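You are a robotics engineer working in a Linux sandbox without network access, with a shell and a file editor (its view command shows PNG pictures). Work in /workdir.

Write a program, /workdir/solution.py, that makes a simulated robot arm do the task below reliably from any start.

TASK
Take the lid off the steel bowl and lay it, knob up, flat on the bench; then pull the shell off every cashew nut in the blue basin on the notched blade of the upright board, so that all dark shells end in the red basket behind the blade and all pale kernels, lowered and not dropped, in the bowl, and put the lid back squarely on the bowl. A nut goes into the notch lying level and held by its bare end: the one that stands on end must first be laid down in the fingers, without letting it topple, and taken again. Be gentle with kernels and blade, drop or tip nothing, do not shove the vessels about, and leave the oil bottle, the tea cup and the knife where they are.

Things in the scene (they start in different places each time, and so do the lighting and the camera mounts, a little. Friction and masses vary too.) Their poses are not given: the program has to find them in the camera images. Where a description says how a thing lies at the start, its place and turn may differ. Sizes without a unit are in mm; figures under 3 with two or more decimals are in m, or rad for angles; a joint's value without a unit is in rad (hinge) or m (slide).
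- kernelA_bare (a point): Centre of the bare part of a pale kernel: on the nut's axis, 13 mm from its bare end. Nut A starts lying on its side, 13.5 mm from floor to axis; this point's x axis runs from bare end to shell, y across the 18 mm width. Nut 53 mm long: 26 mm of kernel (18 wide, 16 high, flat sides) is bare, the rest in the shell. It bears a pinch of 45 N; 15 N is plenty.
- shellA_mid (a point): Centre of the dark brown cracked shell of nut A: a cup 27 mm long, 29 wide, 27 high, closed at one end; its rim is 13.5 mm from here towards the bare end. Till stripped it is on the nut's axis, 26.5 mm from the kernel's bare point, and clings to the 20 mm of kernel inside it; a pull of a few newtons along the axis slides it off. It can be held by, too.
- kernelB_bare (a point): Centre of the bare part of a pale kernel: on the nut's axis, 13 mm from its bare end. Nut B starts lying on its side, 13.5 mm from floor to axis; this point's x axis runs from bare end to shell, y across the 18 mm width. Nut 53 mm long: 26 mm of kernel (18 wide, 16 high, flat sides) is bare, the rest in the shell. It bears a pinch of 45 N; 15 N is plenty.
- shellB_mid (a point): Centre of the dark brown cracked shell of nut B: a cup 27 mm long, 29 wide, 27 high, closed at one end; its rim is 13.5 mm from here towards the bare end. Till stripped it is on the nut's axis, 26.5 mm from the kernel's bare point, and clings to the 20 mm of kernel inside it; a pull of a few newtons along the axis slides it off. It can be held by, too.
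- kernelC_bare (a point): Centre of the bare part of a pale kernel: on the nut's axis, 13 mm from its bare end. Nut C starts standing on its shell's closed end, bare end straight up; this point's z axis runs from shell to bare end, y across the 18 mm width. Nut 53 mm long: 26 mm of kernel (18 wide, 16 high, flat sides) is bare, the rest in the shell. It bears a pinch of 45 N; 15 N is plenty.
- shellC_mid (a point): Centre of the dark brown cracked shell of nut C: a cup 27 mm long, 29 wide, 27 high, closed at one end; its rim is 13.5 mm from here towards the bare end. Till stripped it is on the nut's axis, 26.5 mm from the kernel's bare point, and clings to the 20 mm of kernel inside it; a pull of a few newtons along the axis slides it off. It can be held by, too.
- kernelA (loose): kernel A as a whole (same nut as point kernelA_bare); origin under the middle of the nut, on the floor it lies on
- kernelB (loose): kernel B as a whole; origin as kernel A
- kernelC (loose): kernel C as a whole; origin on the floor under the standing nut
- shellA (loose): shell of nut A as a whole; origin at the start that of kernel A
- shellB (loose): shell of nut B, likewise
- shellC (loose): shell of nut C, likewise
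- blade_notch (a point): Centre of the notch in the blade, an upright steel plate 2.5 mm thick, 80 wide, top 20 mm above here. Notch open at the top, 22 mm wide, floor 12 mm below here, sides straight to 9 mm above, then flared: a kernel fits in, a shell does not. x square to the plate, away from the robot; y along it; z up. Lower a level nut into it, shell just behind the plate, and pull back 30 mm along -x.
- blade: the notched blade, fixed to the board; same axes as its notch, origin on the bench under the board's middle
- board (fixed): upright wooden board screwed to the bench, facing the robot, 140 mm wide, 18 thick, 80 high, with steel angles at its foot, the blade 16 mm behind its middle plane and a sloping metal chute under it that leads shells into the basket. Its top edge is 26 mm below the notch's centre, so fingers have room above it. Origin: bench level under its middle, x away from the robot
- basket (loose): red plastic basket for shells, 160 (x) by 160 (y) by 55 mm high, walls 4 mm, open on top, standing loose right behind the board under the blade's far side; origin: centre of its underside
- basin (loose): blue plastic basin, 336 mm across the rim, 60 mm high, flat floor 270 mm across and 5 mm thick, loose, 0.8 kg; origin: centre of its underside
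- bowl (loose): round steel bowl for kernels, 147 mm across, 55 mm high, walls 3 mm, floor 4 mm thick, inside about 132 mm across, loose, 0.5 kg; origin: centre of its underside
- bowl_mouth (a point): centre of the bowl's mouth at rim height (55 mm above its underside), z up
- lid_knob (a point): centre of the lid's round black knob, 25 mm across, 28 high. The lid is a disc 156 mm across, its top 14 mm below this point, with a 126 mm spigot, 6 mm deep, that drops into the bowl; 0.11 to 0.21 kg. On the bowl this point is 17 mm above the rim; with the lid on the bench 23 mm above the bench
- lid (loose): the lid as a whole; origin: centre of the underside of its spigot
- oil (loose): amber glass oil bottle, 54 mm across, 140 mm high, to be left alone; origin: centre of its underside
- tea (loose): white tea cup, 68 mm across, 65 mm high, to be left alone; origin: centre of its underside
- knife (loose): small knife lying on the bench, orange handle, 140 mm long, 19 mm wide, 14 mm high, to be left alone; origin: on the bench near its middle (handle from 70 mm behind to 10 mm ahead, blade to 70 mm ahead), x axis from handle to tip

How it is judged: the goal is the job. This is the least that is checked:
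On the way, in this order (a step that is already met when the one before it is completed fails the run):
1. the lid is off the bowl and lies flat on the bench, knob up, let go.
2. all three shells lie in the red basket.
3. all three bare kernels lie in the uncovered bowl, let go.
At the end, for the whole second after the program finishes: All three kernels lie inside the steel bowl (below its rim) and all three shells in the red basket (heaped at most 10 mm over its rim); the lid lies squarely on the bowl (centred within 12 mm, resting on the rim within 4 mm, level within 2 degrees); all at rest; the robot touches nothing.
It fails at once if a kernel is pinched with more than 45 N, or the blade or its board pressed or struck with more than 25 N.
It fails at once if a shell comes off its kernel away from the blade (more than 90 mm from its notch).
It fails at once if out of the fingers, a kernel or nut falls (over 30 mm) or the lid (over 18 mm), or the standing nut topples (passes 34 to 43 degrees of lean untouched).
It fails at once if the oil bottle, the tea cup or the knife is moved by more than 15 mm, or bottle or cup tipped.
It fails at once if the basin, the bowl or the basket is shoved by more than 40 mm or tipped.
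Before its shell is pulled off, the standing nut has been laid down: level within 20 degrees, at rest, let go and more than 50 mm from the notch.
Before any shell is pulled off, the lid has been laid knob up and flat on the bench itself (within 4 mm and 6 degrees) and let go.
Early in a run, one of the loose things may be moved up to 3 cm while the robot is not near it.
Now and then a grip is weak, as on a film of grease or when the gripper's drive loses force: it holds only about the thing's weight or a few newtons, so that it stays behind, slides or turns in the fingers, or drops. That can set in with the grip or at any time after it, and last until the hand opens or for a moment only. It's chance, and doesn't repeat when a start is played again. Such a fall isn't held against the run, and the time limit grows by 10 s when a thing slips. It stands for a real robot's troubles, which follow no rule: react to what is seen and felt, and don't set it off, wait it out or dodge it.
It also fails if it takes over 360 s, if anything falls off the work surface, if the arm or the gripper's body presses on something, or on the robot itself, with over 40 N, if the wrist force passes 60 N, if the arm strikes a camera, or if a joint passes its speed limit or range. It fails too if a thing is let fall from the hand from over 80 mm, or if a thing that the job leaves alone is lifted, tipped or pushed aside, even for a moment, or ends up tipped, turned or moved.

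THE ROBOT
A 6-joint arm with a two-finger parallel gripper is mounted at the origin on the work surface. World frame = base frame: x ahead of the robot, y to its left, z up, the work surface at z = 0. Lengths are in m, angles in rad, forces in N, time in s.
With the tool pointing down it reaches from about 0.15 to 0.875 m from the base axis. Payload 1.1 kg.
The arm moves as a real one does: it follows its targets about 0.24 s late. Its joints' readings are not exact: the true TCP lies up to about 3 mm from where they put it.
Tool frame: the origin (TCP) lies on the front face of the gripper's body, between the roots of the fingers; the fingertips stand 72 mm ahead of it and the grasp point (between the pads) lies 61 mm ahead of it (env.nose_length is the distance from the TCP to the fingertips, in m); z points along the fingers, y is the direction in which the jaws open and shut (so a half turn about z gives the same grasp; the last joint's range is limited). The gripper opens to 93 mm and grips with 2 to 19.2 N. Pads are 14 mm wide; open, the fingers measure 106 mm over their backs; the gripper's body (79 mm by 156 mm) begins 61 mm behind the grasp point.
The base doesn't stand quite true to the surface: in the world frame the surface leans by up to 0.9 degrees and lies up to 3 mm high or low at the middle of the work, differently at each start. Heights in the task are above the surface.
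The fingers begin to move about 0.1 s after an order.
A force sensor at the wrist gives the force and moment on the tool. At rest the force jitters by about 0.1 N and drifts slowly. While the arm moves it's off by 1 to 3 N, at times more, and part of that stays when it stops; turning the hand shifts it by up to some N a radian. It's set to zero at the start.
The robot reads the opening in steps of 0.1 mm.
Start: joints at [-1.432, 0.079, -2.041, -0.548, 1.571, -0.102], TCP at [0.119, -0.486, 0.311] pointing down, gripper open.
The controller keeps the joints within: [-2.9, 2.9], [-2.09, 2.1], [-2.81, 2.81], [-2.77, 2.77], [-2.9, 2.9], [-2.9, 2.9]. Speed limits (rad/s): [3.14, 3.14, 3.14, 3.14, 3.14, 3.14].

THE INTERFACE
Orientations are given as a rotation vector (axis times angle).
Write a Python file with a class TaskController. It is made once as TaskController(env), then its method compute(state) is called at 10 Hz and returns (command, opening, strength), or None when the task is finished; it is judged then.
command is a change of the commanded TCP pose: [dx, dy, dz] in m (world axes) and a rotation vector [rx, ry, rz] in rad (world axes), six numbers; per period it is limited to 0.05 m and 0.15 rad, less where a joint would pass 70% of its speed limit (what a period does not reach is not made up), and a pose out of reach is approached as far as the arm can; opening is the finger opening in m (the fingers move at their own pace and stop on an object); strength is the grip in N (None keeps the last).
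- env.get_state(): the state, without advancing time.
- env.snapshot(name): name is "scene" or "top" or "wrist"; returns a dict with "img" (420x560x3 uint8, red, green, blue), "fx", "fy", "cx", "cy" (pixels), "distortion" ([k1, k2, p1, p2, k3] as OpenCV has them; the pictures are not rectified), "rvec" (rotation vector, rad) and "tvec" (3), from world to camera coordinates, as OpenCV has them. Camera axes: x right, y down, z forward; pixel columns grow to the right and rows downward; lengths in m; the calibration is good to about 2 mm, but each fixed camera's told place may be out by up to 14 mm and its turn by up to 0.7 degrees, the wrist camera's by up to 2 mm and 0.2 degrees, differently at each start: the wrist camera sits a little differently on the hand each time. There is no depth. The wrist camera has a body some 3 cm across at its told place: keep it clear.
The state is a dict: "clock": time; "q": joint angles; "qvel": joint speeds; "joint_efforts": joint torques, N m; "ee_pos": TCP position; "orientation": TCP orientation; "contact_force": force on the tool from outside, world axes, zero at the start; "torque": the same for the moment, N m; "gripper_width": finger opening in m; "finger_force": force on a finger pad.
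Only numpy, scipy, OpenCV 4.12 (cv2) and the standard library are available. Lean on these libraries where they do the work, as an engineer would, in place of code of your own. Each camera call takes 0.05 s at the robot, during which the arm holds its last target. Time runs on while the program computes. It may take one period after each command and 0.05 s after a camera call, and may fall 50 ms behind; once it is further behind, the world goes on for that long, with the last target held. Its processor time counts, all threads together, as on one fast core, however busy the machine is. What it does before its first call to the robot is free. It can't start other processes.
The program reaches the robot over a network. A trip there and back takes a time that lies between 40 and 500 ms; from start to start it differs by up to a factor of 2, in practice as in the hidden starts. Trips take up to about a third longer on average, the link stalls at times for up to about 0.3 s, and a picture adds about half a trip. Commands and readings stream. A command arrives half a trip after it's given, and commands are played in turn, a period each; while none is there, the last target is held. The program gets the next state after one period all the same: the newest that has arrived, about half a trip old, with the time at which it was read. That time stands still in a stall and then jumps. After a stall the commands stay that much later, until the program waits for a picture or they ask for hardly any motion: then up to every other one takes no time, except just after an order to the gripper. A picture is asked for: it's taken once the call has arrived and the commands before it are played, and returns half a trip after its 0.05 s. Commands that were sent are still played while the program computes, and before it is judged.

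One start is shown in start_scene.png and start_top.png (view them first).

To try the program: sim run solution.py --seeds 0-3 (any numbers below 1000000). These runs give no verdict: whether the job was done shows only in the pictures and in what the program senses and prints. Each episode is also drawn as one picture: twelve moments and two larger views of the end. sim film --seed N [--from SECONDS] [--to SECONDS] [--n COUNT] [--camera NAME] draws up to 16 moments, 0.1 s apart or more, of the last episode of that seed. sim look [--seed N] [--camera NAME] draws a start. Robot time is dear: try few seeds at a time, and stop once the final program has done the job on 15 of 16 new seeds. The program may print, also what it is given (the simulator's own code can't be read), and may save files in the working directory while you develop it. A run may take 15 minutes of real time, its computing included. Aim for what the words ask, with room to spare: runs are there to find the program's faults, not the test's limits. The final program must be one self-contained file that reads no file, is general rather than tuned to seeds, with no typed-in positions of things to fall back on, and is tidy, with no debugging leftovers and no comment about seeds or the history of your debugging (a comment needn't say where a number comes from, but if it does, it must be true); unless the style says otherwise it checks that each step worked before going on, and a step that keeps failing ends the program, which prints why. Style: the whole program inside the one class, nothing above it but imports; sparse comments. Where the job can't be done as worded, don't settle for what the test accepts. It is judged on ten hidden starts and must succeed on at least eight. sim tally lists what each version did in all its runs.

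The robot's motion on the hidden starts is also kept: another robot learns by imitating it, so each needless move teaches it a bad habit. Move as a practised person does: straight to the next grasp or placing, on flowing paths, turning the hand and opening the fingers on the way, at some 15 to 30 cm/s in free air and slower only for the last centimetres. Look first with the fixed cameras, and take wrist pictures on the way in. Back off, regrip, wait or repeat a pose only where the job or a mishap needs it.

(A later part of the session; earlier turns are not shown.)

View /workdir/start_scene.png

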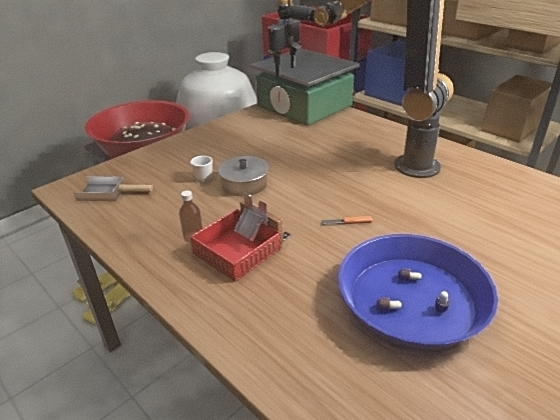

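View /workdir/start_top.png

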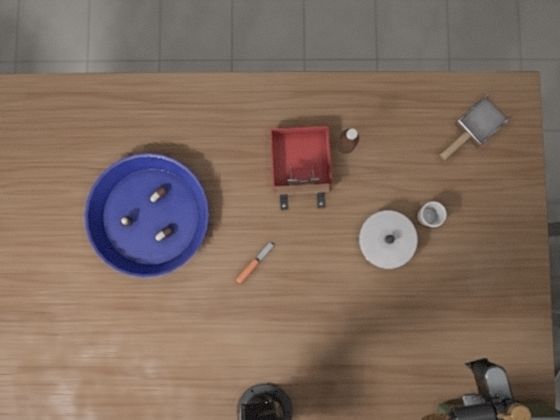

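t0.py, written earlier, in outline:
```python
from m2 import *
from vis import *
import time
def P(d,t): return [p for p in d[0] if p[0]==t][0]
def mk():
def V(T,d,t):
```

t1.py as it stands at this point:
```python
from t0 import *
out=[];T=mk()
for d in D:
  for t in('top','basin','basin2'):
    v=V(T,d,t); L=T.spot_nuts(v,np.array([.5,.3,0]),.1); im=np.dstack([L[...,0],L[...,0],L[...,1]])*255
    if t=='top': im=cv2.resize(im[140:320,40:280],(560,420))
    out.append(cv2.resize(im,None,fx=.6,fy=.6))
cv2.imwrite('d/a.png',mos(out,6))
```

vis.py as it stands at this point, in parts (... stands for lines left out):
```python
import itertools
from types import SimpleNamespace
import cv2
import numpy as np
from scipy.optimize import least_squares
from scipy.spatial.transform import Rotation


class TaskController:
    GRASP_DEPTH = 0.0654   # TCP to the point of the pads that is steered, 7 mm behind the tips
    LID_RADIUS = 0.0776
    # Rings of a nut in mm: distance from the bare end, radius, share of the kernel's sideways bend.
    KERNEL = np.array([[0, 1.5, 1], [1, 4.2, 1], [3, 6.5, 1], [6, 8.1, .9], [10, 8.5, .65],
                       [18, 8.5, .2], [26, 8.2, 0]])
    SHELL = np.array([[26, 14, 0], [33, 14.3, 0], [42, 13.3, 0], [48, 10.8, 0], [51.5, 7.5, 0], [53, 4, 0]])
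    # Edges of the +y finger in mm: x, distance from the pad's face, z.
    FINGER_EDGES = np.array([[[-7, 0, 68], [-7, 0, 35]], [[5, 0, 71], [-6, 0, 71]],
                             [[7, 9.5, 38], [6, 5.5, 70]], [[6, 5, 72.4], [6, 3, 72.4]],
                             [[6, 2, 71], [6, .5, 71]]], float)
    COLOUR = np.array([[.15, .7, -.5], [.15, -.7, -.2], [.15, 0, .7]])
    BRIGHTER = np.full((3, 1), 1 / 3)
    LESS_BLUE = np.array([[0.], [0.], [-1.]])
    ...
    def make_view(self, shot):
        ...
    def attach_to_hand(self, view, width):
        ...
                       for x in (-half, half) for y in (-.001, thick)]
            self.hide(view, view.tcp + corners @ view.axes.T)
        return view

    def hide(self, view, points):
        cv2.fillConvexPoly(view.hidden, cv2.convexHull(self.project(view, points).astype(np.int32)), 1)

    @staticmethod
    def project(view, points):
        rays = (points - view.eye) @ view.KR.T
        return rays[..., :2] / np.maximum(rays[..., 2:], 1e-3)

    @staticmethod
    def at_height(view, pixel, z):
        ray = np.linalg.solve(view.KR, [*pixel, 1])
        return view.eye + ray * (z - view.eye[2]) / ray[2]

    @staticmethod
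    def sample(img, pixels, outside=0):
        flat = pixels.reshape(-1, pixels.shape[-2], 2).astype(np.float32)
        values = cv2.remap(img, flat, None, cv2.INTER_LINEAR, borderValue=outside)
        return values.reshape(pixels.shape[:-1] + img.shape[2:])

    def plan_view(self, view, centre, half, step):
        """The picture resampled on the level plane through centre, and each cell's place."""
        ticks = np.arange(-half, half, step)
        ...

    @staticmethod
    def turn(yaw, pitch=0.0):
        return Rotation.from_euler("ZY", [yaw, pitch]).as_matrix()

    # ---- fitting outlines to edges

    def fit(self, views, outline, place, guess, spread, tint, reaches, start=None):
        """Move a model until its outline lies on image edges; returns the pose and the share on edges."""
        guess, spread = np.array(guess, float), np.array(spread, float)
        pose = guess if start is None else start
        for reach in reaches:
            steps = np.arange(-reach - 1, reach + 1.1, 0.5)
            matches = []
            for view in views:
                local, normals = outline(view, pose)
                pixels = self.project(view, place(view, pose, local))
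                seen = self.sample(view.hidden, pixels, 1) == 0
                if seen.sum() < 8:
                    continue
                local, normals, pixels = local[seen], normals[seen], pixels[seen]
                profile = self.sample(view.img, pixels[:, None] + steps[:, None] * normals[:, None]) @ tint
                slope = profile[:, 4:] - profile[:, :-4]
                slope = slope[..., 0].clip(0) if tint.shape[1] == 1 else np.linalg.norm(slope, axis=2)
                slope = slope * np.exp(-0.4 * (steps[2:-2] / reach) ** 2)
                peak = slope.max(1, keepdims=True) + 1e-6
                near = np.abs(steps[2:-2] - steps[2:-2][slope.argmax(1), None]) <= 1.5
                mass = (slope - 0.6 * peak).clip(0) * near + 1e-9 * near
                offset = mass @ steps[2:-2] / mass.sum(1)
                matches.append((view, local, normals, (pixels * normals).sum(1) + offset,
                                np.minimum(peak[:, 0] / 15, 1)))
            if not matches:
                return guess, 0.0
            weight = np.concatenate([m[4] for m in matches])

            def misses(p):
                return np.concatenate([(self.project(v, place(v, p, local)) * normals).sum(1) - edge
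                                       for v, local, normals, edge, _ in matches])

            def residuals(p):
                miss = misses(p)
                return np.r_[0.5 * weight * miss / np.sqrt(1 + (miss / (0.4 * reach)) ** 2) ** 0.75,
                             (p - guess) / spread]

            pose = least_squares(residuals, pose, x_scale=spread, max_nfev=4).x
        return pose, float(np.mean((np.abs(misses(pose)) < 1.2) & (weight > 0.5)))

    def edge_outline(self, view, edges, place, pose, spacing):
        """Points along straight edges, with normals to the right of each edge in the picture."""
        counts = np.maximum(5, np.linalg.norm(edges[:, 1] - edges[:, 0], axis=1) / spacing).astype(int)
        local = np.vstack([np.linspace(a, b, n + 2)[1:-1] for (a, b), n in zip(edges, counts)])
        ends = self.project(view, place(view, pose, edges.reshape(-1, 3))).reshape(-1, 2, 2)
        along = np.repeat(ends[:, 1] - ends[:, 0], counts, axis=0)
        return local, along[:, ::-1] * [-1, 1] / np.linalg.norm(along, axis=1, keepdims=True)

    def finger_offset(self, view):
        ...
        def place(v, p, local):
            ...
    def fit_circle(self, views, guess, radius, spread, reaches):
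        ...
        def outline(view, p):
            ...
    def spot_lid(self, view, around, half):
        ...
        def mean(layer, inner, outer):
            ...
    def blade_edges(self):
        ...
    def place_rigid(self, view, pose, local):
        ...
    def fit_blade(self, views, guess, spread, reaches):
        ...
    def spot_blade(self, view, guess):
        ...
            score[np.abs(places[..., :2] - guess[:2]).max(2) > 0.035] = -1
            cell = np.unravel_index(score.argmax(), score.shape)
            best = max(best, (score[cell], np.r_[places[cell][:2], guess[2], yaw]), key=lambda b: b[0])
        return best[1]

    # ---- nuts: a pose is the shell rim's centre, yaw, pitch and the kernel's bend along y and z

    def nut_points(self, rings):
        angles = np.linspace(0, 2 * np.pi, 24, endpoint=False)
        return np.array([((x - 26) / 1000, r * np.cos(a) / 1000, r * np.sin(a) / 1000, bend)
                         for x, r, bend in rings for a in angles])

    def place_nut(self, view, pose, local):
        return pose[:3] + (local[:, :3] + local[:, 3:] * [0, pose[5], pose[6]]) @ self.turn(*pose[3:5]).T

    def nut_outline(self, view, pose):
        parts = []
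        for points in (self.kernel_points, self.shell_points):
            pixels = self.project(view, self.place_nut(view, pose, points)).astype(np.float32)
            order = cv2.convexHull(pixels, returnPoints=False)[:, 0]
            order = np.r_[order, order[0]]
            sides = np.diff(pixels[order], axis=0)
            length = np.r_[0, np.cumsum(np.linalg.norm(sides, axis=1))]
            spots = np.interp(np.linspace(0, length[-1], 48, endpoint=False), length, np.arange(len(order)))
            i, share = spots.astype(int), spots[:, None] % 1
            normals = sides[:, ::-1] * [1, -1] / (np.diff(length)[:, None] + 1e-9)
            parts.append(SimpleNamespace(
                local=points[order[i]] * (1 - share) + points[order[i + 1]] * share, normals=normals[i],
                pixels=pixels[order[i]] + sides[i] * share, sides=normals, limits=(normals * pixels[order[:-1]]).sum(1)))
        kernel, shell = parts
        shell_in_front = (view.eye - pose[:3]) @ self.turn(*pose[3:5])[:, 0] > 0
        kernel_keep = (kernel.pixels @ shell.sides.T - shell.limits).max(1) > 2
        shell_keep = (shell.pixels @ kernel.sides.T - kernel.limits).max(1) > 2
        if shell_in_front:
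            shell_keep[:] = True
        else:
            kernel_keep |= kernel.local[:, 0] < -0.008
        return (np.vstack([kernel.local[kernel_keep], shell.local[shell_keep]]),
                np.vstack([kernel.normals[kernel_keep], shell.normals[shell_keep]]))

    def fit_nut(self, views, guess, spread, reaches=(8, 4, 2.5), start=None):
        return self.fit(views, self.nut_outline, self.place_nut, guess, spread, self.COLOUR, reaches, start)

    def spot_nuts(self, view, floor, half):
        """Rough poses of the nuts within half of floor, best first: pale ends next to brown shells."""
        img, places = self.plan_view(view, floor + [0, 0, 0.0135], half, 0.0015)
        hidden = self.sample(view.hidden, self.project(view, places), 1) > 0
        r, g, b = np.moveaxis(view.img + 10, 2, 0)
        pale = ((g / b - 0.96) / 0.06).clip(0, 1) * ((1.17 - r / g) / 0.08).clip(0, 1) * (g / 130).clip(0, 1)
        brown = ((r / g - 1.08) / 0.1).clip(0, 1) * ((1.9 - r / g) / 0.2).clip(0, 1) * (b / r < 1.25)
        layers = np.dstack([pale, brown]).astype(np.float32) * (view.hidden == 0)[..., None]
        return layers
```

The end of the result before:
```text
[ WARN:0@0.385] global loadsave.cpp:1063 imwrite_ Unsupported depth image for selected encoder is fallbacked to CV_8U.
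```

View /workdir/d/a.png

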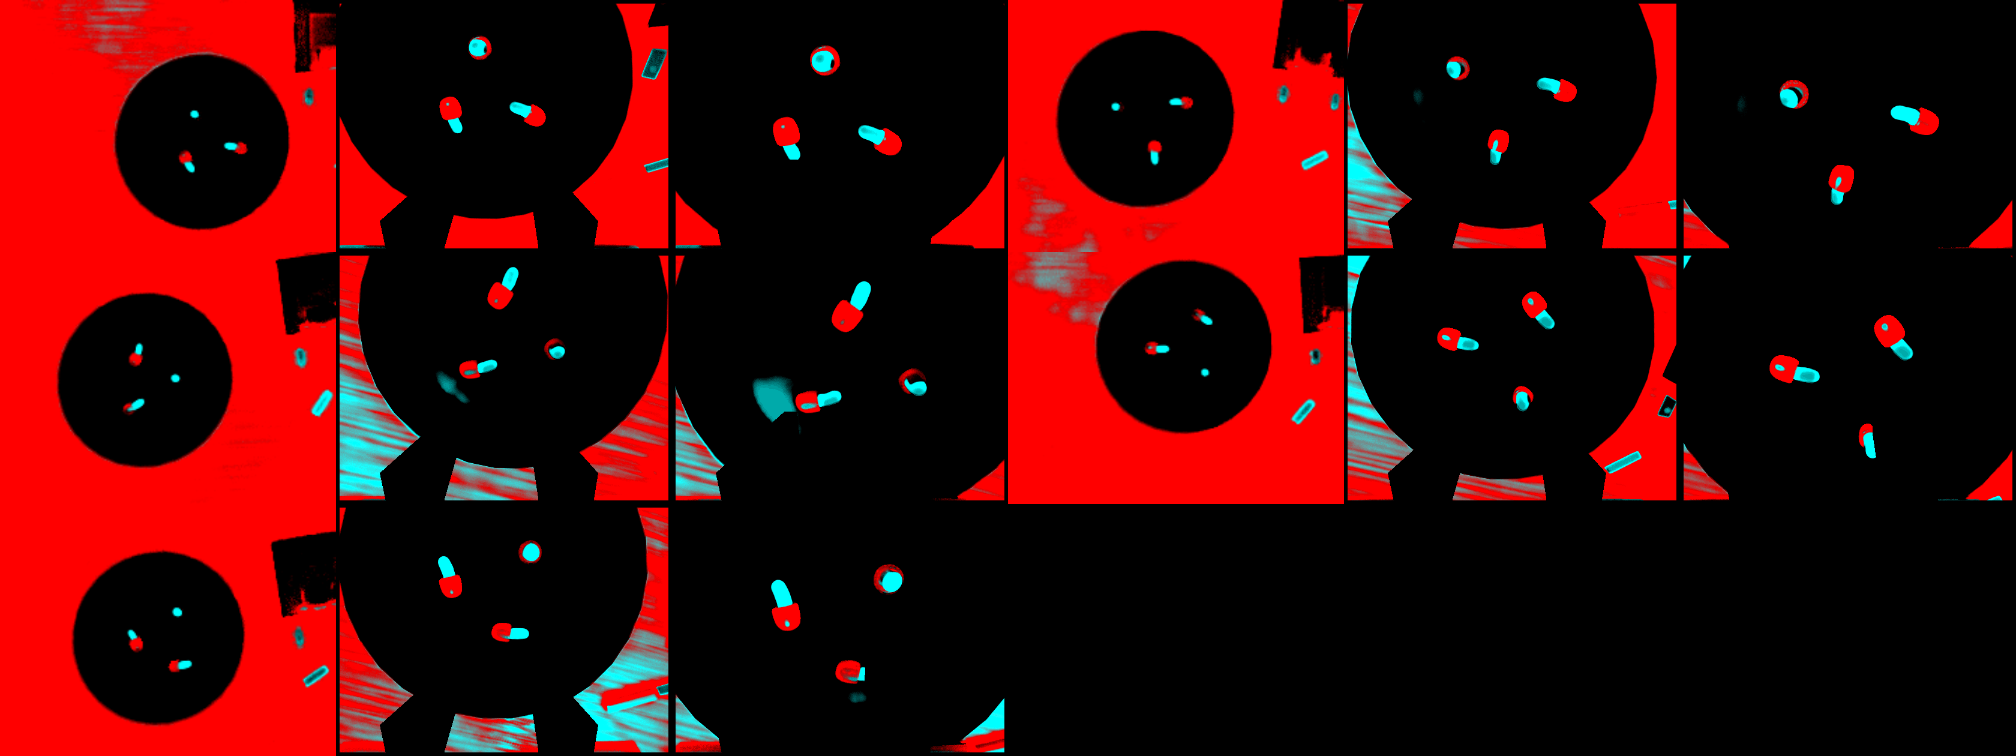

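```bash
cd /workdir; python3 - <<'E'
s=open('vis.py').read()
s=s[:s.index("    def spot_nuts")]+'''    def spot_nuts(self, view, floor, radius):
        """Pale ends within radius of floor, best first, each with the rough pose of a lying and a standing nut."""
        step = 0.002
        img, places = self.plan_view(view, floor + [0, 0, 0.0135], radius + 0.045, step)
        unusual = np.linalg.norm(img - cv2.medianBlur(img.astype(np.uint8), 37), axis=2)
        unusual = (unusual / 45).clip(0, 1) * (self.sample(view.hidden, self.project(view, places), 1) == 0)
        r, g, b = np.moveaxis(img + 10, 2, 0)
        pale = ((g / b - 0.96) / 0.06).clip(0, 1) * ((1.17 - r / g) / 0.08).clip(0, 1) * (g / 150).clip(0, 1)
        brown = ((r / g - 1.05) / 0.1).clip(0, 1) * ((2 - r / g) / 0.2).clip(0, 1) * (b / r < 1.3)
        pale, brown = (pale * unusual).astype(np.float32), (brown * unusual).astype(np.float32)
        score = cv2.GaussianBlur(pale, None, 2.5) - cv2.GaussianBlur(pale, None, 9)
        score[np.linalg.norm(places - floor, axis=2) > radius] = 0
        brown = cv2.GaussianBlur(brown, None, 3)
        yaws = np.linspace(-np.pi, np.pi, 72, endpoint=False)
        ways = np.c_[np.cos(yaws), np.sin(yaws), 0 * yaws]
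        found = []
        while score.max() > 0.2 and len(found) < 5:
            cell = np.unravel_index(score.argmax(), score.shape)
            shell = self.sample(brown, (cell + ways[:, :2] * 0.027 / step)[:, ::-1])
            k, end = shell.argmax(), places[cell]
            top = self.at_height(view, self.project(view, end), floor[2] + 0.044)
            found.append(SimpleNamespace(
                end=end, score=score[cell], shell=shell[k],
                lying=np.r_[end + 0.0135 * ways[k], yaws[k], 0, self.BEND, 0],
                standing=np.r_[top[:2], floor[2] + 0.027, 0, np.pi / 2, 0, 0]))
            score[np.linalg.norm(places - end, axis=2) < 0.04] = 0
        return found
'''
s=s.replace("    LID_RADIUS","    BEND = -0.003\n    LID_RADIUS")
open('vis.py','w').write(s)
E
cat > t1.py <<'E'
from t0 import *
out=[];T=mk(); NUTS=[]
for d in D:
  T=mk(); T.camera_shift=-np.median([T.finger_offset(V(T,d,t))[0] for t in('lid','bl1','bl2')],0)+[-.0004,0,-.0006]
  c=P(d,'basin2')[4][:3]*[1,1,0]+[0,0,.005]
  for t in('top','basin','basin2'):
    v=V(T,d,t); t0=time.time();F=T.spot_nuts(v,c,.13); print(t,round(time.time()-t0,3),[(f.end[:2].round(3),round(float(f.score),2),round(float(f.shell),2),round(f.lying[3],2)) for f in F])
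    if t=='basin': G=F
  vs=[V(T,d,t) for t in('basin','basin2','basin3','basin4','basin5')]
  for f in G[:3]:
    SL=[.01,.01,.005,.3,.01,.002,.0005];SS=[.01,.01,.005,1e-4,.01,.004,.004]
    a=T.fit_nut(vs[:1],f.lying,SL);b=T.fit_nut(vs[:1],f.standing,SS); print('  lying',a[1],'standing',b[1])
    p,S=(a[0],SL) if a[1]>b[1] else (b[0],SS)
    g=f.lying if S is SL else f.standing
    p,q=T.fit_nut(vs,g,S,start=p); print('  all',p,round(q,2)); NUTS.append((T,vs,p,S,g))
    for v in vs:
        t0=time.time();p1,q=T.fit_nut([v],g,S,start=p); print('     ',(p1-p)*[1e3,1e3,1e3,57,57,1e3,1e3],round(q,2),round(time.time()-t0,3))
        out.append(draw(T,v,T.place_nut(v,p,T.nut_outline(v,p)[0]),2,(50,50)))
cv2.imwrite('d/a.png',mos(out[:60],10))
E
python3 t1.py
```

View /workdir/d/a.png

```text
top 0.009 [(array([0.447, 0.165]), 0.66, 0.77, np.float64(-1.83)), (array([0.403, 0.245]), 0.65, 0.76, np.float64(0.52)), (array([0.509, 0.241]), 0.59, 0.01, np.float64(-2.09))]
basin 0.008 [(array([0.507, 0.247]), 0.69, 0.03, np.float64(-1.48)), (array([0.401, 0.253]), 0.68, 0.94, np.float64(0.44)), (array([0.447, 0.173]), 0.68, 0.84, np.float64(-1.83))]
basin2 0.008 [(array([0.505, 0.247]), 0.68, 0.04, np.float64(-1.05)), (array([0.401, 0.253]), 0.67, 0.95, np.float64(0.52)), (array([0.447, 0.173]), 0.67, 0.86, np.float64(-1.83))]
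  lying 0.42168674698795183 standing 0.9078947368421053
  all [0.5072 0.2448 0.0315 0.     1.5691 0.001  0.0001] 0.8
      [-0.0727 -0.2558 -1.6677 -0.      0.0941  0.4396 -0.2588] 0.91 0.007
      [-0.2787 -0.1707 -1.6509 -0.      0.0914  0.363  -0.1747] 1.0 0.007
      [ 0.6775 -0.4512 -0.9842 -0.      0.0995 -0.0186 -0.0285] 0.8 0.007
      [ 0.7282  0.3618 -0.9774 -0.      0.0913 -1.1202  0.9376] 0.84 0.007
      [-1.1738 -0.5408 -0.3414 -0.      0.1039 -0.0243 -0.4703] 0.8 0.009
  lying 0.9875 standing 0.5967741935483871
  all [ 0.4123  0.2606  0.0162  0.4218 -0.0041 -0.0029 -0.0001] 0.93
      [-0.9929  0.0821 -1.405  -0.0999  0.1861  0.0384  0.078 ] 0.99 0.007
      [-1.2535  0.2562 -1.4533 -0.0041  0.1958 -0.0405  0.0904] 0.96 0.007
      [ 0.1515 -0.5821 -1.5472 -0.0606  0.1706 -0.0612  0.0834] 0.99 0.007
      [ 0.2965  0.0766 -0.8422 -0.1958  0.1126 -0.4143  0.0566] 0.96 0.007
      [ 0.9266 -1.5674  2.2775  0.831   0.2341 -0.1188  0.119 ] 0.0 0.0
  lying 0.9857142857142858 standing 0.421875
  all [ 0.4454  0.1657  0.017  -1.8035  0.0032 -0.002   0.0003] 0.91
      [-0.0148 -0.3791 -1.2313 -0.6924 -0.1909 -0.887  -0.2727] 1.0 0.007
      [-0.4191 -0.4665 -1.4643 -1.1356 -0.1985 -1.0242 -0.2864] 1.0 0.007
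      [ 0.1704 -0.537  -0.3203 -1.8808 -0.182  -0.5004 -0.2618] 0.96 0.007
      [ 1.185  -2.8355 -2.6058 -1.3422 -0.1699  0.0113 -0.2353] 0.94 0.007
      [-0.6872 -0.5587  0.823   0.6881 -0.1958 -0.7796 -0.2693] 0.97 0.007
top 0.008 [(array([0.459, 0.313]), 0.67, 0.85, np.float64(0.09)), (array([0.569, 0.273]), 0.64, 0.8, np.float64(-1.66)), (array([0.561, 0.393]), 0.58, 0.02, np.float64(-1.75))]
basin 0.008 [(array([0.545, 0.385]), 0.65, 0.06, np.float64(-1.4)), (array([0.559, 0.261]), 0.64, 0.78, np.float64(-1.75)), (array([0.443, 0.305]), 0.56, 0.9, np.float64(0.0))]
basin2 0.008 [(array([0.557, 0.263]), 0.68, 0.89, np.float64(-1.66)), (array([0.539, 0.385]), 0.67, 0.14, np.float64(-0.79)), (array([0.439, 0.305]), 0.58, 0.89, np.float64(0.0))]
  lying 0.345679012345679 standing 0.9577464788732394
  all [ 0.549   0.3784  0.0389  0.      1.5686 -0.0008  0.001 ] 0.84
      [-1.5199  1.8967 -7.0487 -0.      0.1543 -0.0893 -0.0386] 0.97 0.007
      [-2.942   1.7047 -7.3106 -0.      0.1703 -0.0938  0.3094] 0.94 0.007
      [ 1.851  -1.3405 -4.0554 -0.      0.1111  0.4959 -0.2881] 0.95 0.007
      [ 1.1484 -0.4874 -1.6059 -0.      0.1212 -0.864   0.85  ] 1.0 0.007
      [ 1.1238  2.7022 -7.0806 -0.      0.1225 -0.1478 -0.6512] 0.86 0.007
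  lying 0.9166666666666666 standing 0.5846153846153846
  all [ 0.5593  0.2573  0.025  -1.6971  0.0054 -0.0024  0.0004] 0.92
      [-0.4264 -1.0672 -4.2154 -0.8951 -0.3404 -0.8779 -0.4322] 0.94 0.007
      [-0.7892 -1.7625 -4.0712 -0.8164 -0.3563 -0.7905 -0.4549] 0.97 0.007
      [ 1.5491 -3.8768 -4.6955 -1.0344 -0.3849 -0.1668 -0.4947] 0.98 0.007
      [ 2.1907 -4.7434 -3.5398 -2.0219 -0.3845 -0.127  -0.4795] 1.0 0.007
      [-0.5602 -4.4881 -6.7721 -4.7236 -0.3071 -0.5775 -0.4096] 1.0 0.006
  lying 1.0 standing 0.9375
  all [ 0.4594  0.3076  0.0249  0.      0.0047 -0.0027  0.0002] 0.93
      [-3.3656  0.0316 -5.6826 -0.3732 -0.1429 -0.3096 -0.1117] 1.0 0.007
      [-3.1091 -0.3841 -3.8982 -0.0689 -0.127  -0.0774 -0.0589] 0.95 0.007
      [-1.0439 -2.1466 -4.0899 -1.0669 -0.1477 -0.6808 -0.1401] 1.0 0.007
      [-0.493  -2.1482 -2.0153 -0.8027 -0.2046 -0.4134 -0.165 ] 0.99 0.007
      [-2.4805 -2.2784 -6.4319 -0.0028 -0.2684 -0.3328 -0.2374] 0.0 0.0
top 0.01 [(array([0.459, 0.363]), 0.67, 0.48, np.float64(1.92)), (array([0.569, 0.361]), 0.63, 0.79, np.float64(2.88)), (array([0.509, 0.289]), 0.61, 0.01, np.float64(-1.48))]
basin 0.008 [(array([0.583, 0.337]), 0.67, 0.91, np.float64(2.79)), (array([0.517, 0.253]), 0.59, 0.08, np.float64(1.22)), (array([0.471, 0.339]), 0.59, 0.73, np.float64(2.01)), (array([0.431, 0.383]), 0.35, 0.47, np.float64(-0.61))]
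basin2 0.009 [(array([0.583, 0.337]), 0.69, 0.91, np.float64(2.79)), (array([0.513, 0.249]), 0.6, 0.21, np.float64(1.05)), (array([0.471, 0.339]), 0.59, 0.74, np.float64(2.01)), (array([0.437, 0.395]), 0.36, 0.25, np.float64(-0.96))]
  lying 1.0 standing 0.5151515151515151
  all [ 0.5719  0.3405  0.0187  2.7936 -0.0016 -0.0029 -0.    ] 0.97
      [ 0.0233  0.0992 -3.0503  0.4367  0.0522  0.2447 -0.0118] 1.0 0.007
      [-0.275   0.0063 -2.8566  0.3142  0.0164  0.1912 -0.0186] 0.99 0.007
      [ 1.3927 -0.979  -2.1701 -0.3293  0.1192 -0.1244  0.0541] 0.99 0.007
      [ 2.6618 -2.0582 -2.1901  1.0366  0.1161 -0.011   0.0637] 1.0 0.007
      [ 0.0759  0.0791 -2.3518  0.3025  0.0746  0.1848 -0.0021] 1.0 0.007
  lying 0.4 standing 0.9090909090909091
  all [ 0.5206  0.2616  0.0335 -0.      1.5692  0.0003  0.0006] 0.91
      [-1.4612 -2.4831 -3.5785  0.      0.1473  1.2134  0.6778] 0.91 0.007
      [-0.462  -0.5846 -1.3811  0.      0.0876 -0.1103 -0.2692] 0.87 0.007
      [ 0.3681 -1.2084 -1.9469  0.      0.0656 -0.8347  0.3355] 0.88 0.007
      [ 0.6175 -1.0746 -1.3011  0.      0.068  -1.4567  0.8552] 1.0 0.007
      [ 0.7376 -0.2151 -1.4971  0.      0.0918 -0.3324 -0.5964] 0.0 0.0
  lying 0.875 standing 0.4444444444444444
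  all [ 0.467   0.3457  0.019   1.9411  0.002  -0.0037  0.0002] 0.79
      [-1.038   0.2295 -2.4446  0.2464 -0.1075  0.4207 -0.234 ] 0.88 0.007
      [-1.3532  0.1993 -2.2156  0.9643 -0.1001  0.5512 -0.2285] 0.82 0.007
      [ 0.4968 -1.0983 -2.3809  1.5408  0.0288  0.4989 -0.1309] 0.85 0.007
      [ 0.6326 -1.3199 -1.3727  0.6245  0.0709 -0.0468  0.0331] 0.83 0.007
      [-1.0052  0.398  -1.794   2.1169 -0.1218  0.3127 -0.232 ] 0.94 0.007
top 0.009 [(array([0.577, 0.308]), 0.67, 0.72, np.float64(1.66)), (array([0.635, 0.22 ]), 0.66, 0.54, np.float64(0.87)), (array([0.531, 0.22 ]), 0.54, 0.0, np.float64(-2.36))]
basin 0.008 [(array([0.509, 0.208]), 0.64, 0.04, np.float64(0.35)), (array([0.563, 0.3  ]), 0.55, 0.74, np.float64(1.66)), (array([0.621, 0.212]), 0.54, 0.76, np.float64(0.96))]
basin2 0.007 [(array([0.493, 0.2  ]), 0.61, 0.62, np.float64(0.52)), (array([0.563, 0.298]), 0.56, 0.78, np.float64(1.57)), (array([0.619, 0.21 ]), 0.55, 0.83, np.float64(0.96))]
  lying 0.2857142857142857 standing 0.9193548387096774
  all [ 0.5167  0.2093  0.0344 -0.      1.5722 -0.0003 -0.0014] 0.92
      [-1.4295 -0.6475 -1.2447  0.     -0.0972  0.6478 -0.5699] 0.92 0.007
      [-0.4153 -0.3813 -0.5654  0.     -0.0948  0.32   -0.1753] 1.0 0.007
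      [-0.2497 -0.6692 -1.5333  0.     -0.0603 -0.6382  0.0018] 0.97 0.007
      [ 0.1075 -0.3316 -0.8336  0.     -0.044  -1.1628  0.0601] 0.98 0.007
      [ 5.3624  3.8223 -2.3944  0.     -0.0786  0.2947  1.4172] 0.0 0.0
  lying 0.958904109589041 standing 0.5147058823529411
  all [ 0.5634  0.3077  0.0221  1.4898  0.0035 -0.0029  0.0001] 0.92
      [-1.5226  0.7245 -4.4406 -0.5283 -0.2036 -0.1175 -0.1142] 0.96 0.007
      [-1.8259  0.3918 -4.0911 -0.9958 -0.2025 -0.2765 -0.1142] 0.99 0.007
      [ 0.4723 -0.5858 -3.2109  0.1659 -0.1585 -0.013  -0.0862] 1.0 0.007
      [ 1.1059 -1.1824 -2.1202 -0.7909 -0.1168 -0.3638  0.0083] 0.94 0.007
      [-0.5699  1.4973 -4.4655  0.3023 -0.1974  0.2768 -0.1146] 1.0 0.007
  lying 0.9634146341463414 standing 0.484375
  all [ 0.6254  0.2211  0.0223  0.9081  0.0028 -0.0029  0.0001] 0.86
      [-0.2435 -0.8086 -3.3718 -1.1281 -0.1413 -0.0463 -0.1123] 0.96 0.007
      [-0.5002 -1.0654 -3.7837 -1.1448 -0.1147 -0.072  -0.0851] 0.95 0.007
      [ 0.6951 -1.674  -3.5268  5.6884 -0.147   0.6584 -0.1485] 0.91 0.007
      [ 1.7083 -1.2429 -1.1529  0.5165 -0.0684 -0.3064 -0.0303] 0.78 0.007
      [ 1.2636 -0.7019 -5.4801  2.7894 -0.1629 -0.071  -0.1304] 0.97 0.006
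top 0.008 [(array([0.438, 0.262]), 0.68, 0.72, np.float64(1.75)), (array([0.544, 0.28 ]), 0.66, 0.0, np.float64(-1.57)), (array([0.498, 0.37 ]), 0.61, 0.85, np.float64(-2.62))]
basin 0.007 [(array([0.55, 0.27]), 0.72, 0.02, np.float64(1.48)), (array([0.504, 0.368]), 0.7, 0.92, np.float64(-2.62)), (array([0.444, 0.254]), 0.69, 0.9, np.float64(1.75))]
basin2 0.007 [(array([0.548, 0.266]), 0.72, 0.07, np.float64(1.4)), (array([0.502, 0.366]), 0.69, 0.86, np.float64(-2.71)), (array([0.44, 0.26]), 0.43, 0.69, np.float64(1.57))]
  lying 0.39759036144578314 standing 0.987012987012987
  all [ 0.5496  0.2732  0.0342  0.      1.5697  0.0011 -0.0002] 0.93
      [ 0.066  -0.1221 -2.5653 -0.      0.0711 -0.712  -0.1736] 1.0 0.007
      [-0.6255 -1.4293 -4.7496 -0.      0.0834  0.2473  0.3494] 0.95 0.007
      [-0.3177  0.1142 -2.1904 -0.      0.0612 -1.1475  0.1825] 0.0 0.0
      [ 1.1488 -0.2188 -0.4152 -0.      0.0272 -2.3232  1.6571] 0.92 0.007
      [ 0.3336 -0.3193 -2.3249 -0.      0.0603 -0.0174  0.3012] 1.0 0.006
  lying 1.0 standing 0.5223880597014925
  all [ 0.4951  0.3613  0.0218 -2.7049 -0.0023 -0.0026  0.    ] 0.9
      [-1.2135  0.5958 -4.2632 -0.3553  0.1169 -0.2268 -0.037 ] 1.0 0.007
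      [-1.5621  0.4824 -3.2722 -0.0456  0.1093 -0.1148 -0.0513] 0.97 0.007
      [ 0.6672 -0.4453 -2.5749 -0.1552  0.0966  0.0468 -0.0327] 0.99 0.007
      [ 1.4356 -1.096  -2.4872  0.4292  0.2217 -0.1872  0.0528] 0.89 0.007
      [-0.6544  0.3969 -3.1546  0.832   0.1437  0.1079 -0.0175] 1.0 0.006
  lying 0.9518072289156626 standing 0.390625
  all [ 0.4442  0.2665  0.022   1.6643  0.0051 -0.0027  0.0003] 0.83
      [-1.7078 -0.6347 -3.3486 -0.2306 -0.2189 -0.0151 -0.2541] 0.95 0.007
      [-2.3254 -0.4692 -3.6351  0.5571 -0.2419  0.3185 -0.2662] 0.89 0.006
      [ 0.009  -2.031  -3.8844 -0.3185 -0.293   0.2943 -0.2777] 0.84 0.006
      [ 0.4242 -1.6218 -1.8942 -0.3392 -0.0856 -0.3284  0.0433] 0.84 0.007
      [-1.7329 -0.3622 -3.5686 -0.7211 -0.289  -0.2691 -0.2868] 1.0 0.006
```

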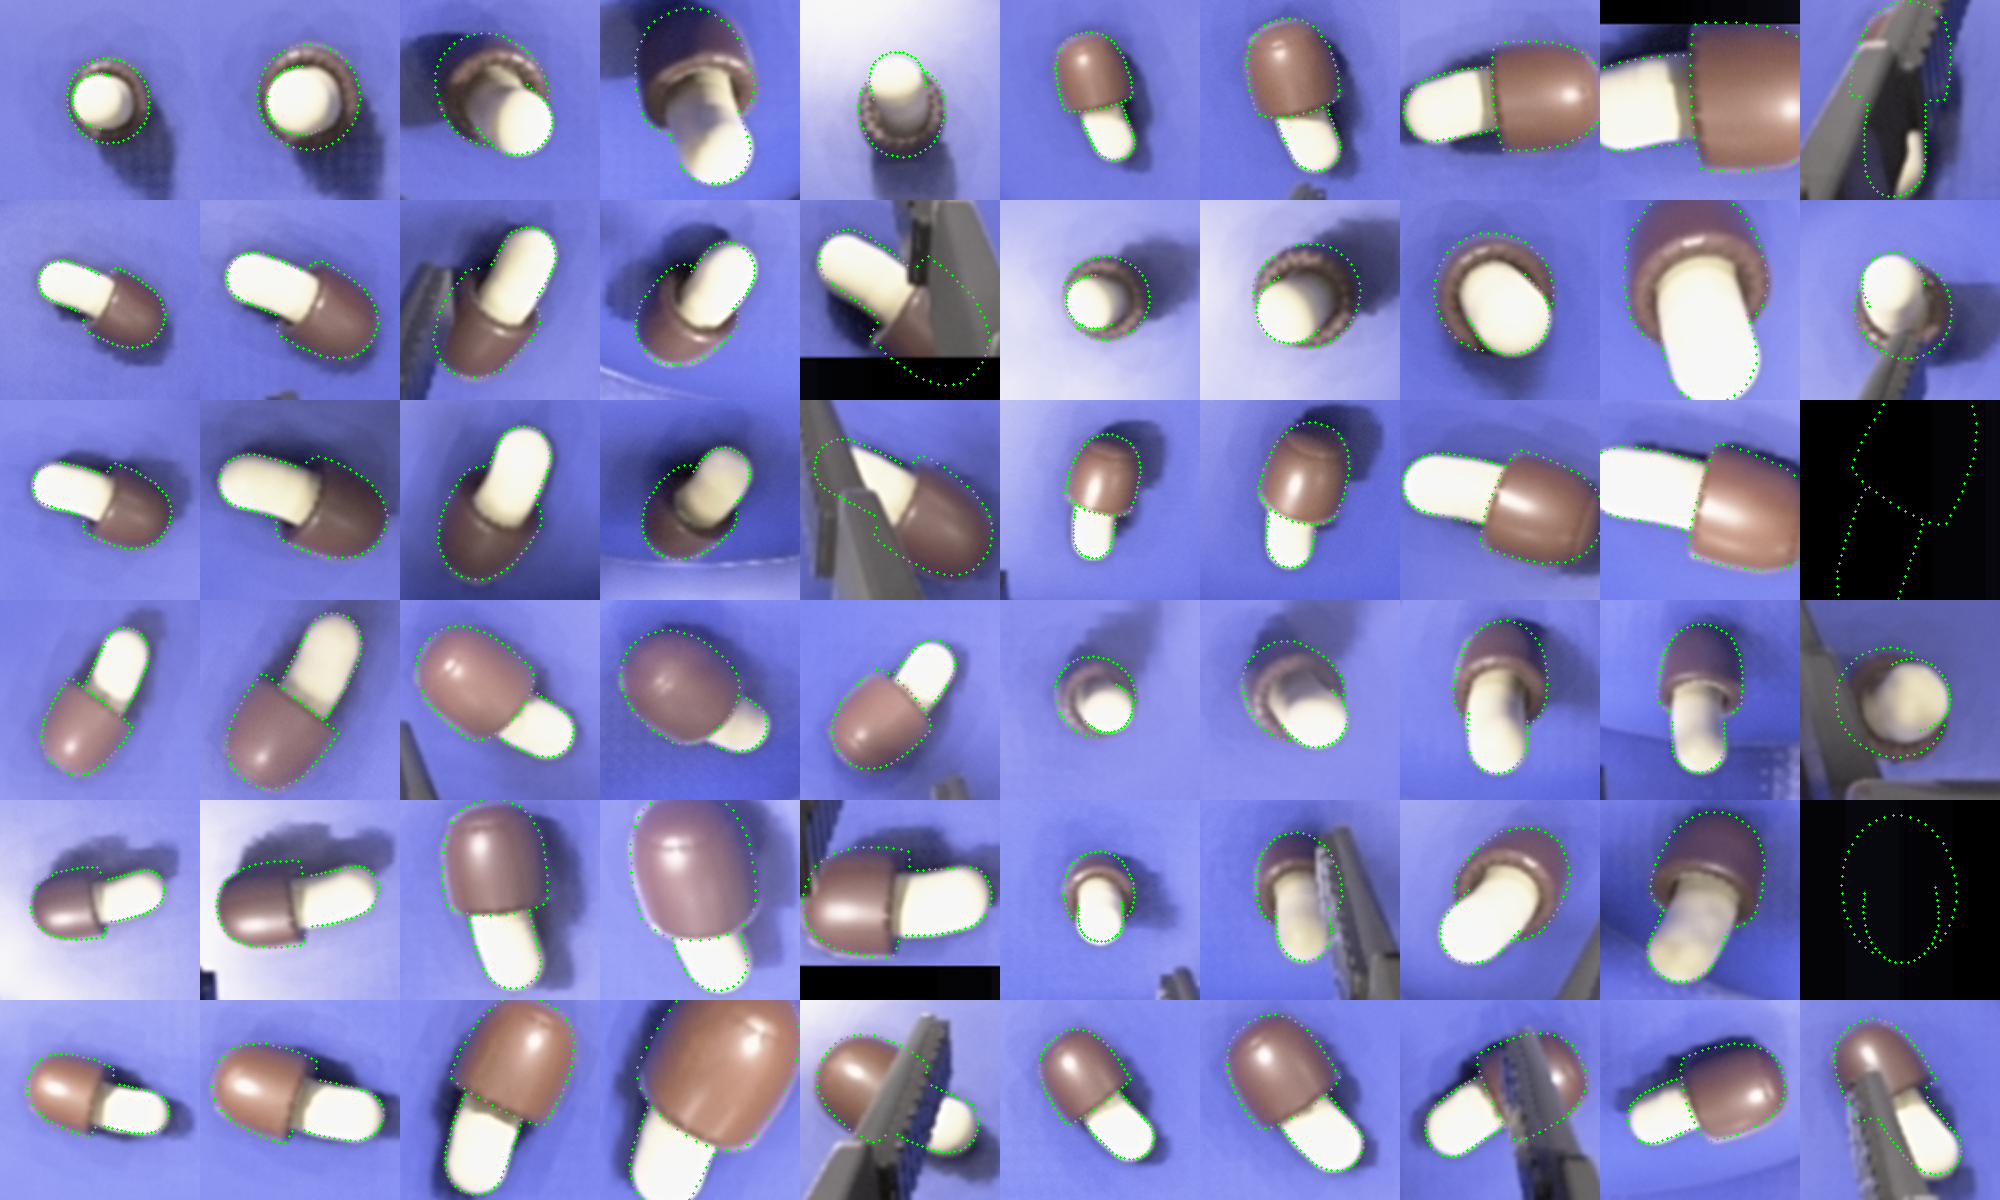

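```bash
cd /workdir; python3 - <<'E'
s=open('vis.py').read()
a=s.index("    def fit(self"); b=s.index("    def edge_outline")
s=s[:a]+'''    def find_edges(self, view, pixels, normals, tint, reach):
        """The strongest edge within reach along each normal: its place on that normal, and a weight."""
        steps = np.arange(-reach - 1, reach + 1.1, 0.5)
        profile = self.sample(view.img, pixels[:, None] + steps[:, None] * normals[:, None]) @ tint
        slope, steps = profile[:, 4:] - profile[:, :-4], steps[2:-2]
        slope = slope[..., 0].clip(0) if tint.shape[1] == 1 else np.linalg.norm(slope, axis=2)
        slope = slope * np.exp(-0.4 * (steps / reach) ** 2)
        peak = slope.max(1, keepdims=True)
        mass = ((slope - 0.6 * peak).clip(0) + 1e-9) * (np.abs(steps - steps[slope.argmax(1), None]) <= 1.5)
        return (pixels * normals).sum(1) + mass @ steps / mass.sum(1), np.minimum(peak[:, 0] / 15, 1)

    def fit(self, views, outline, place, guess, spread, tint, reaches):
        """Move a model until its outline lies on edges; gives pose, share of the outline on edges, and misfit."""
        pose = guess = np.array(guess, float)
        for reach in reaches:
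            matches = []
            for view in views:
                local, normals = outline(view, pose)
                pixels = self.project(view, place(view, pose, local))
                seen = self.sample(view.hidden, pixels, 1) == 0
                if seen.mean() > 0.3:
                    edges, weights = self.find_edges(view, pixels[seen], normals[seen], tint, reach)
                    matches.append((view, local[seen], normals[seen], edges, weights))
            if not matches:
                return SimpleNamespace(pose=guess, share=0.0, misfit=1.0)
            weight = np.concatenate([m[4] for m in matches])

            def misses(p):
                return np.concatenate([(self.project(v, place(v, p, local)) * normals).sum(1) - edges
                                       for v, local, normals, edges, _ in matches])

            def residuals(p):
                miss = misses(p)
                return np.r_[0.7 * weight * miss / (1 + (miss / (0.4 * reach)) ** 2) ** 0.375, (p - guess) / spread]

            pose = least_squares(residuals, pose, x_scale=spread, max_nfev=4).x
        miss = np.where(weight > 0.5, np.abs(misses(pose)), 2)
        return SimpleNamespace(pose=pose, share=np.mean(miss < 1.2), misfit=np.mean(miss.clip(0, 1.2) ** 2))

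'''+s[b:]
a=s.index("    # Rings of a nut"); b=s.index("    # Edges of the +y")
s=s[:a]+'''    # Cross-sections of a nut in mm: x from the shell's rim, centre y, half width, half height.
    KERNEL = np.array([[-26, -1, 1.5, 1.5], [-25, -1, 4.2, 4], [-23, -1, 6.6, 6.2], [-20, -.7, 8.3, 7.6], [-16, 0, 8.8, 8], [-8, .7, 8.8, 8], [0, 1, 8.5, 7.7]])
    SHELL = np.array([[0, 1, 14, 13], [7, .8, 14.3, 13.3], [16, 0, 13.3, 12.5], [22, -.6, 11, 10.3], [25.5, -1, 7.5, 7], [27, -1, 4, 4]])
'''+s[b:]
s=s.replace("    BEND = -0.003\n","").replace("yaws[k], 0, self.BEND, 0]","yaws[k], 0, 0]").replace("np.pi / 2, 0, 0]","np.pi / 2, 0]")
a=s.index("    def nut_points"); b=s.index("    def nut_outline")
s=s[:a]+'''    @staticmethod
    def nut_points(sections):
        angles = np.linspace(0, 2 * np.pi, 24, endpoint=False)
        return np.array([(x, y + a * np.cos(t), b * np.sin(t)) for x, y, a, b in sections for t in angles]) / 1000

    def place_nut(self, view, pose, local):
        return pose[:3] + local[:, :3] @ Rotation.from_euler("ZYX", pose[3:]).as_matrix().T

'''+s[b:]
s=s.replace("reaches=(8, 4, 2.5), start=None)","reaches=(8, 4, 2.5))").replace("reaches, start)","reaches)")
open('vis.py','w').write(s)
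E
cat > t2.py <<'E'
from t0 import *
import scipy.sparse as sp
T=mk(); S0=np.vstack([T.KERNEL,T.SHELL]); nk=len(T.KERNEL)
def setshape(S):
    base=T.nut_points(S); B=[]
    for i in range(S.size):
        d=S.copy().ravel(); d[i]+=1; B.append(T.nut_points(d.reshape(S.shape))-base)
    A=np.hstack([base]+B); T.kernel_points=A[:nk*24]; T.shell_points=A[nk*24:]
SL=np.array([.01,.01,.005,.3,.005,.005]);SS=np.array([.01,.01,.005,1,.005,.005])
def nuts():
  N=[]
  for si,d in enumerate(D):
    T.camera_shift=np.zeros(3); T.camera_shift=-np.median([T.finger_offset(V(T,d,t)).pose for t in('lid','bl1','bl2')],0)+[-.0004,0,-.0006]
    c=P(d,'basin2')[4][:3]*[1,1,0]+[0,0,.005]
    vs=[V(T,d,t) for t in('basin','basin2','basin3','basin4','basin5')]
    for f in T.spot_nuts(vs[0],c,.13)[:3]:
        if f.shell>.4: p=T.fit_nut(vs,T.fit_nut(vs[:1],f.lying,SL).pose,SL).pose; N.append([si,vs,p,SL])
        else:
            p=T.fit_nut(vs,T.fit_nut(vs[:1],f.standing,SS).pose,SS).pose
            r=min((T.fit_nut(vs,np.r_[p[:3],a,np.pi/2,0],SS) for a in np.arange(6)*np.pi/3),key=lambda r:r.misfit); N.append([si,vs,r.pose,SS])
  return N
if __name__=='__main__':
  N=nuts(); S=S0.copy(); sh=np.zeros((5,3))
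  for it in range(6):
    setshape(S); M=[]
    for j,(si,vs,p,sg) in enumerate(N):
        for v in vs:
            l,n=T.nut_outline(v,p); px=T.project(v,T.place_nut(v,p,l)-v.axes@sh[si]); ok=T.sample(v.hidden,px,1)==0
            if ok.mean()>.5: M.append((j,v,l[ok],n[ok],*T.find_edges(v,px[ok],n[ok],T.COLOUR,2.5)))
    def res(x):
        dS=x[:S.size]; dp=x[S.size:-15].reshape(-1,4)/[1e3,1e3,1e3,50]; ds=sh+x[-15:].reshape(5,3)/1e3; o=[]
        for j,v,l,n,e,w in M:
            loc=l[:,:3]+np.einsum('npk,p->nk',l[:,3:].reshape(len(l),-1,3),dS)
            m=(T.project(v,T.place_nut(v,N[j][2]+np.r_[dp[j],0,0],loc)-v.axes@ds[N[j][0]])*n).sum(1)-e; o.append(w*m/(1+m*m)**.375)
        Sn=S+dS.reshape(S.shape)
        return np.r_[np.concatenate(o),((Sn-S0)/[.15,.7,.7,.7]).ravel(),ds.ravel()/.0002,np.diff(Sn[:nk,1],2)*3,np.diff(Sn[nk:,1],2)*3]
    r=least_squares(res,np.zeros(S.size+4*len(N)+15),max_nfev=3); x=r.x
    S=S+x[:S.size].reshape(S.shape); sh=sh+x[-15:].reshape(5,3)/1e3
    for j,n in enumerate(N): n[2][:4]+=x[S.size:-15].reshape(-1,4)[j]/[1e3,1e3,1e3,50]
    print(np.sqrt(np.mean(r.fun**2)))
  print(S.round(1).tolist(),sh*1e3); setshape(S)
  for si,vs,p,sg in N:
    print(si,p)
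    if sg is SS:
        for sub in ([0],[1],[2],[3],[4],[0,1],[1,2],[0,1,2],[0,1,2,3,4]):
            rs=sorted((T.fit_nut([vs[i] for i in sub],np.r_[p[:3],a,np.pi/2,0],sg*[1,1,.4,1,1,1],(3,2.5,2)) for a in np.arange(4)*np.pi/2),key=lambda r:r.misfit)
            print('    ',sub,[(int(np.degrees(r.pose[3]-p[3]+np.pi)%360-180),round(float(r.misfit),2)) for r in rs])
    else:
        print('    ',[((T.fit_nut([v],p,sg*[1,1,3,1,1,1]).pose-p)[2:4]*[1e3,57]).round(1).tolist() for v in vs])
E
time python3 t2.py
```

```text
0.35187145540471554
0.3492075658519118
0.34957756980818744
0.35196075447185404
0.3508472752846637
0.3529293187516077
[[-25.9, -1.0, 1.4, 1.5], [-25.0, -1.0, 4.0, 3.9], [-23.0, -1.0, 6.4, 6.5], [-20.0, -1.0, 7.9, 7.8], [-16.0, -0.5, 8.4, 8.3], [-8.1, 0.7, 8.4, 8.3], [0.0, 1.4, 8.0, 7.9], [0.2, 0.1, 13.4, 13.9], [7.0, 0.1, 13.8, 14.0], [16.0, 0.0, 13.0, 12.9], [22.0, -0.0, 11.1, 11.1], [25.4, -0.2, 7.2, 7.2], [26.6, -0.4, 3.3, 3.6]] [[ 0.5522 -0.1743  0.5308]
 [ 0.7297  0.0242  0.33  ]
 [ 0.6294 -0.0801  0.3492]
 [ 0.4081 -0.3218 -0.1598]
 [ 0.5658 -0.2787  0.3305]]
0 [0.5075 0.2452 0.0309 3.2502 1.573  0.    ]
     [0] [(-3, 0.11), (78, 0.41), (170, 0.42), (-95, 0.47)]
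     [1] [(-5, 0.06), (179, 0.33), (-96, 0.38), (76, 0.44)]
     [2] [(-4, 0.3), (-90, 0.41), (72, 0.56), (172, 0.77)]
     [3] [(-3, 0.19), (-95, 0.28), (72, 0.56), (-173, 0.58)]
     [4] [(79, 0.37), (-8, 0.37), (-89, 0.7), (159, 0.71)]
     [0, 1] [(-4, 0.08), (-95, 0.4), (176, 0.41), (77, 0.42)]
     [1, 2] [(-5, 0.16), (-94, 0.47), (74, 0.49), (174, 0.54)]
     [0, 1, 2] [(-5, 0.15), (75, 0.45), (-94, 0.46), (173, 0.52)]
     [0, 1, 2, 3, 4] [(-8, 0.35), (75, 0.52), (-95, 0.56), (172, 0.64)]
0 [ 0.4125  0.2602  0.0156  0.4755 -0.0032  0.    ]
     [[-0.5, -0.2], [0.1, -0.0], [0.5, 0.2], [0.9, -0.1], [0.0, 0.0]]
0 [ 0.4452  0.1661  0.016  -1.7684  0.0009 -0.0001]
     [[0.8, 0.3], [0.7, 0.2], [1.1, -0.9], [-2.4, -1.4], [1.0, -1.0]]
1 [ 0.5494  0.3787  0.0387  1.1186  1.5657 -0.    ]
     [0] [(15, 0.13), (-45, 0.15), (117, 0.46), (-128, 0.48)]
     [1] [(10, 0.34), (-49, 0.44), (-156, 0.59), (121, 0.6)]
     [2] [(14, 0.09), (-49, 0.31), (-156, 0.39), (119, 0.42)]
     [3] [(14, 0.1), (-49, 0.35), (116, 0.35), (-156, 0.46)]
     [4] [(-63, 0.26), (25, 0.27), (-125, 0.4), (92, 0.53)]
     [0, 1] [(13, 0.26), (-46, 0.3), (-153, 0.57), (120, 0.58)]
     [1, 2] [(10, 0.23), (-44, 0.36), (-153, 0.53), (117, 0.54)]
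     [0, 1, 2] [(10, 0.2), (-42, 0.28), (116, 0.54), (-153, 0.56)]
     [0, 1, 2, 3, 4] [(11, 0.34), (-49, 0.38), (-152, 0.58), (116, 0.64)]
1 [ 0.5591  0.2573  0.0239 -1.655   0.0019  0.    ]
     [[0.9, 0.4], [-0.4, 0.3], [-1.0, -0.3], [-0.5, -0.9], [0.0, 0.0]]
1 [0.4592 0.3072 0.0245 0.0472 0.0042 0.0001]
     [[-1.3, 0.1], [0.5, 0.1], [-0.8, 0.3], [0.4, -0.3], [0.0, 0.0]]
2 [ 0.5724  0.3415  0.0182  2.8502 -0.0006 -0.0004]
     [[-1.1, -0.0], [-0.8, -0.1], [-0.1, -0.2], [-0.1, 0.5], [-0.2, 0.0]]
2 [ 0.5208  0.2611  0.0327  2.9904  1.567  -0.    ]
     [0] [(-71, 0.14), (3, 0.15), (-149, 0.25), (91, 0.37)]
     [1] [(-70, 0.28), (2, 0.31), (179, 0.33), (99, 0.52)]
     [2] [(-78, 0.19), (0, 0.22), (-152, 0.35), (103, 0.59)]
     [3] [(-79, 0.06), (-6, 0.09), (-152, 0.19), (96, 0.43)]
     [4] [(-171, 1.0), (-81, 1.0), (8, 1.0), (98, 1.0)]
     [0, 1] [(-72, 0.24), (2, 0.24), (-170, 0.34), (98, 0.44)]
     [1, 2] [(-73, 0.24), (2, 0.25), (-155, 0.37), (102, 0.56)]
     [0, 1, 2] [(3, 0.24), (-72, 0.24), (-156, 0.37), (100, 0.51)]
     [0, 1, 2, 3, 4] [(-74, 0.24), (3, 0.26), (-156, 0.34), (99, 0.49)]
2 [ 0.468   0.3464  0.0189  2.0231  0.0003 -0.0003]
     [[-1.3, -0.7], [-0.7, -0.4], [-0.0, 0.2], [0.1, 0.3], [0.1, 0.9]]
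3 [ 0.5161  0.2096  0.0345  5.0997  1.5724 -0.    ]
     [0] [(-28, 0.13), (-109, 0.18), (54, 0.38), (153, 0.45)]
     [1] [(-22, 0.01), (-110, 0.09), (56, 0.21), (162, 0.26)]
     [2] [(-23, 0.05), (-103, 0.26), (53, 0.32), (158, 0.51)]
     [3] [(-25, 0.04), (46, 0.15), (-95, 0.16), (159, 0.46)]
     [4] [(67, 1.0), (157, 1.0), (-112, 1.0), (-22, 1.0)]
     [0, 1] [(-25, 0.15), (-109, 0.29), (54, 0.34), (153, 0.39)]
     [1, 2] [(-21, 0.04), (-107, 0.22), (49, 0.27), (162, 0.45)]
     [0, 1, 2] [(-24, 0.17), (-105, 0.27), (49, 0.35), (158, 0.48)]
     [0, 1, 2, 3, 4] [(-24, 0.15), (-105, 0.29), (51, 0.31), (160, 0.49)]
3 [ 0.5641  0.3079  0.022   1.5424  0.0008 -0.0002]
     [[-1.8, -0.1], [-1.8, -0.5], [-1.1, 0.1], [-1.1, -0.4], [-2.9, 0.1]]
3 [0.6263 0.2208 0.0225 0.9473 0.001  0.0001]
     [[-0.6, -0.1], [-1.6, -0.0], [-0.8, 5.9], [-0.4, 1.6], [-6.5, 3.0]]
4 [ 0.5499  0.2737  0.0347  3.2499  1.5713 -0.    ]
     [0] [(-8, 0.04), (79, 0.09), (-89, 0.22), (170, 0.29)]
     [1] [(-9, 0.09), (-172, 0.29), (-83, 0.33), (75, 0.43)]
     [2] [(173, 1.0), (-96, 1.0), (-6, 1.0), (83, 1.0)]
     [3] [(-99, 0.14), (-11, 0.16), (178, 0.36), (78, 0.46)]
     [4] [(-6, 0.05), (-82, 0.21), (72, 0.24), (165, 0.66)]
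     [0, 1] [(-8, 0.07), (79, 0.25), (-86, 0.26), (175, 0.31)]
     [1, 2] [(-9, 0.09), (-172, 0.29), (-83, 0.33), (75, 0.43)]
     [0, 1, 2] [(-8, 0.07), (79, 0.25), (-86, 0.26), (175, 0.31)]
     [0, 1, 2, 3, 4] [(-10, 0.22), (74, 0.35), (-87, 0.4), (171, 0.45)]
4 [ 0.4948  0.3623  0.0213 -2.657  -0.0021 -0.0005]
     [[-1.1, 0.0], [-0.5, -0.0], [0.2, -0.2], [0.3, -0.0], [-1.1, 1.2]]
4 [ 0.4447  0.2669  0.0216  1.7103  0.0023 -0.0004]
     [[0.7, -0.1], [1.3, 0.1], [-0.6, -0.4], [1.0, 0.1], [0.0, 0.0]]

real	0m15.026s
user	0m26.165s
sys	0m0.333s
```

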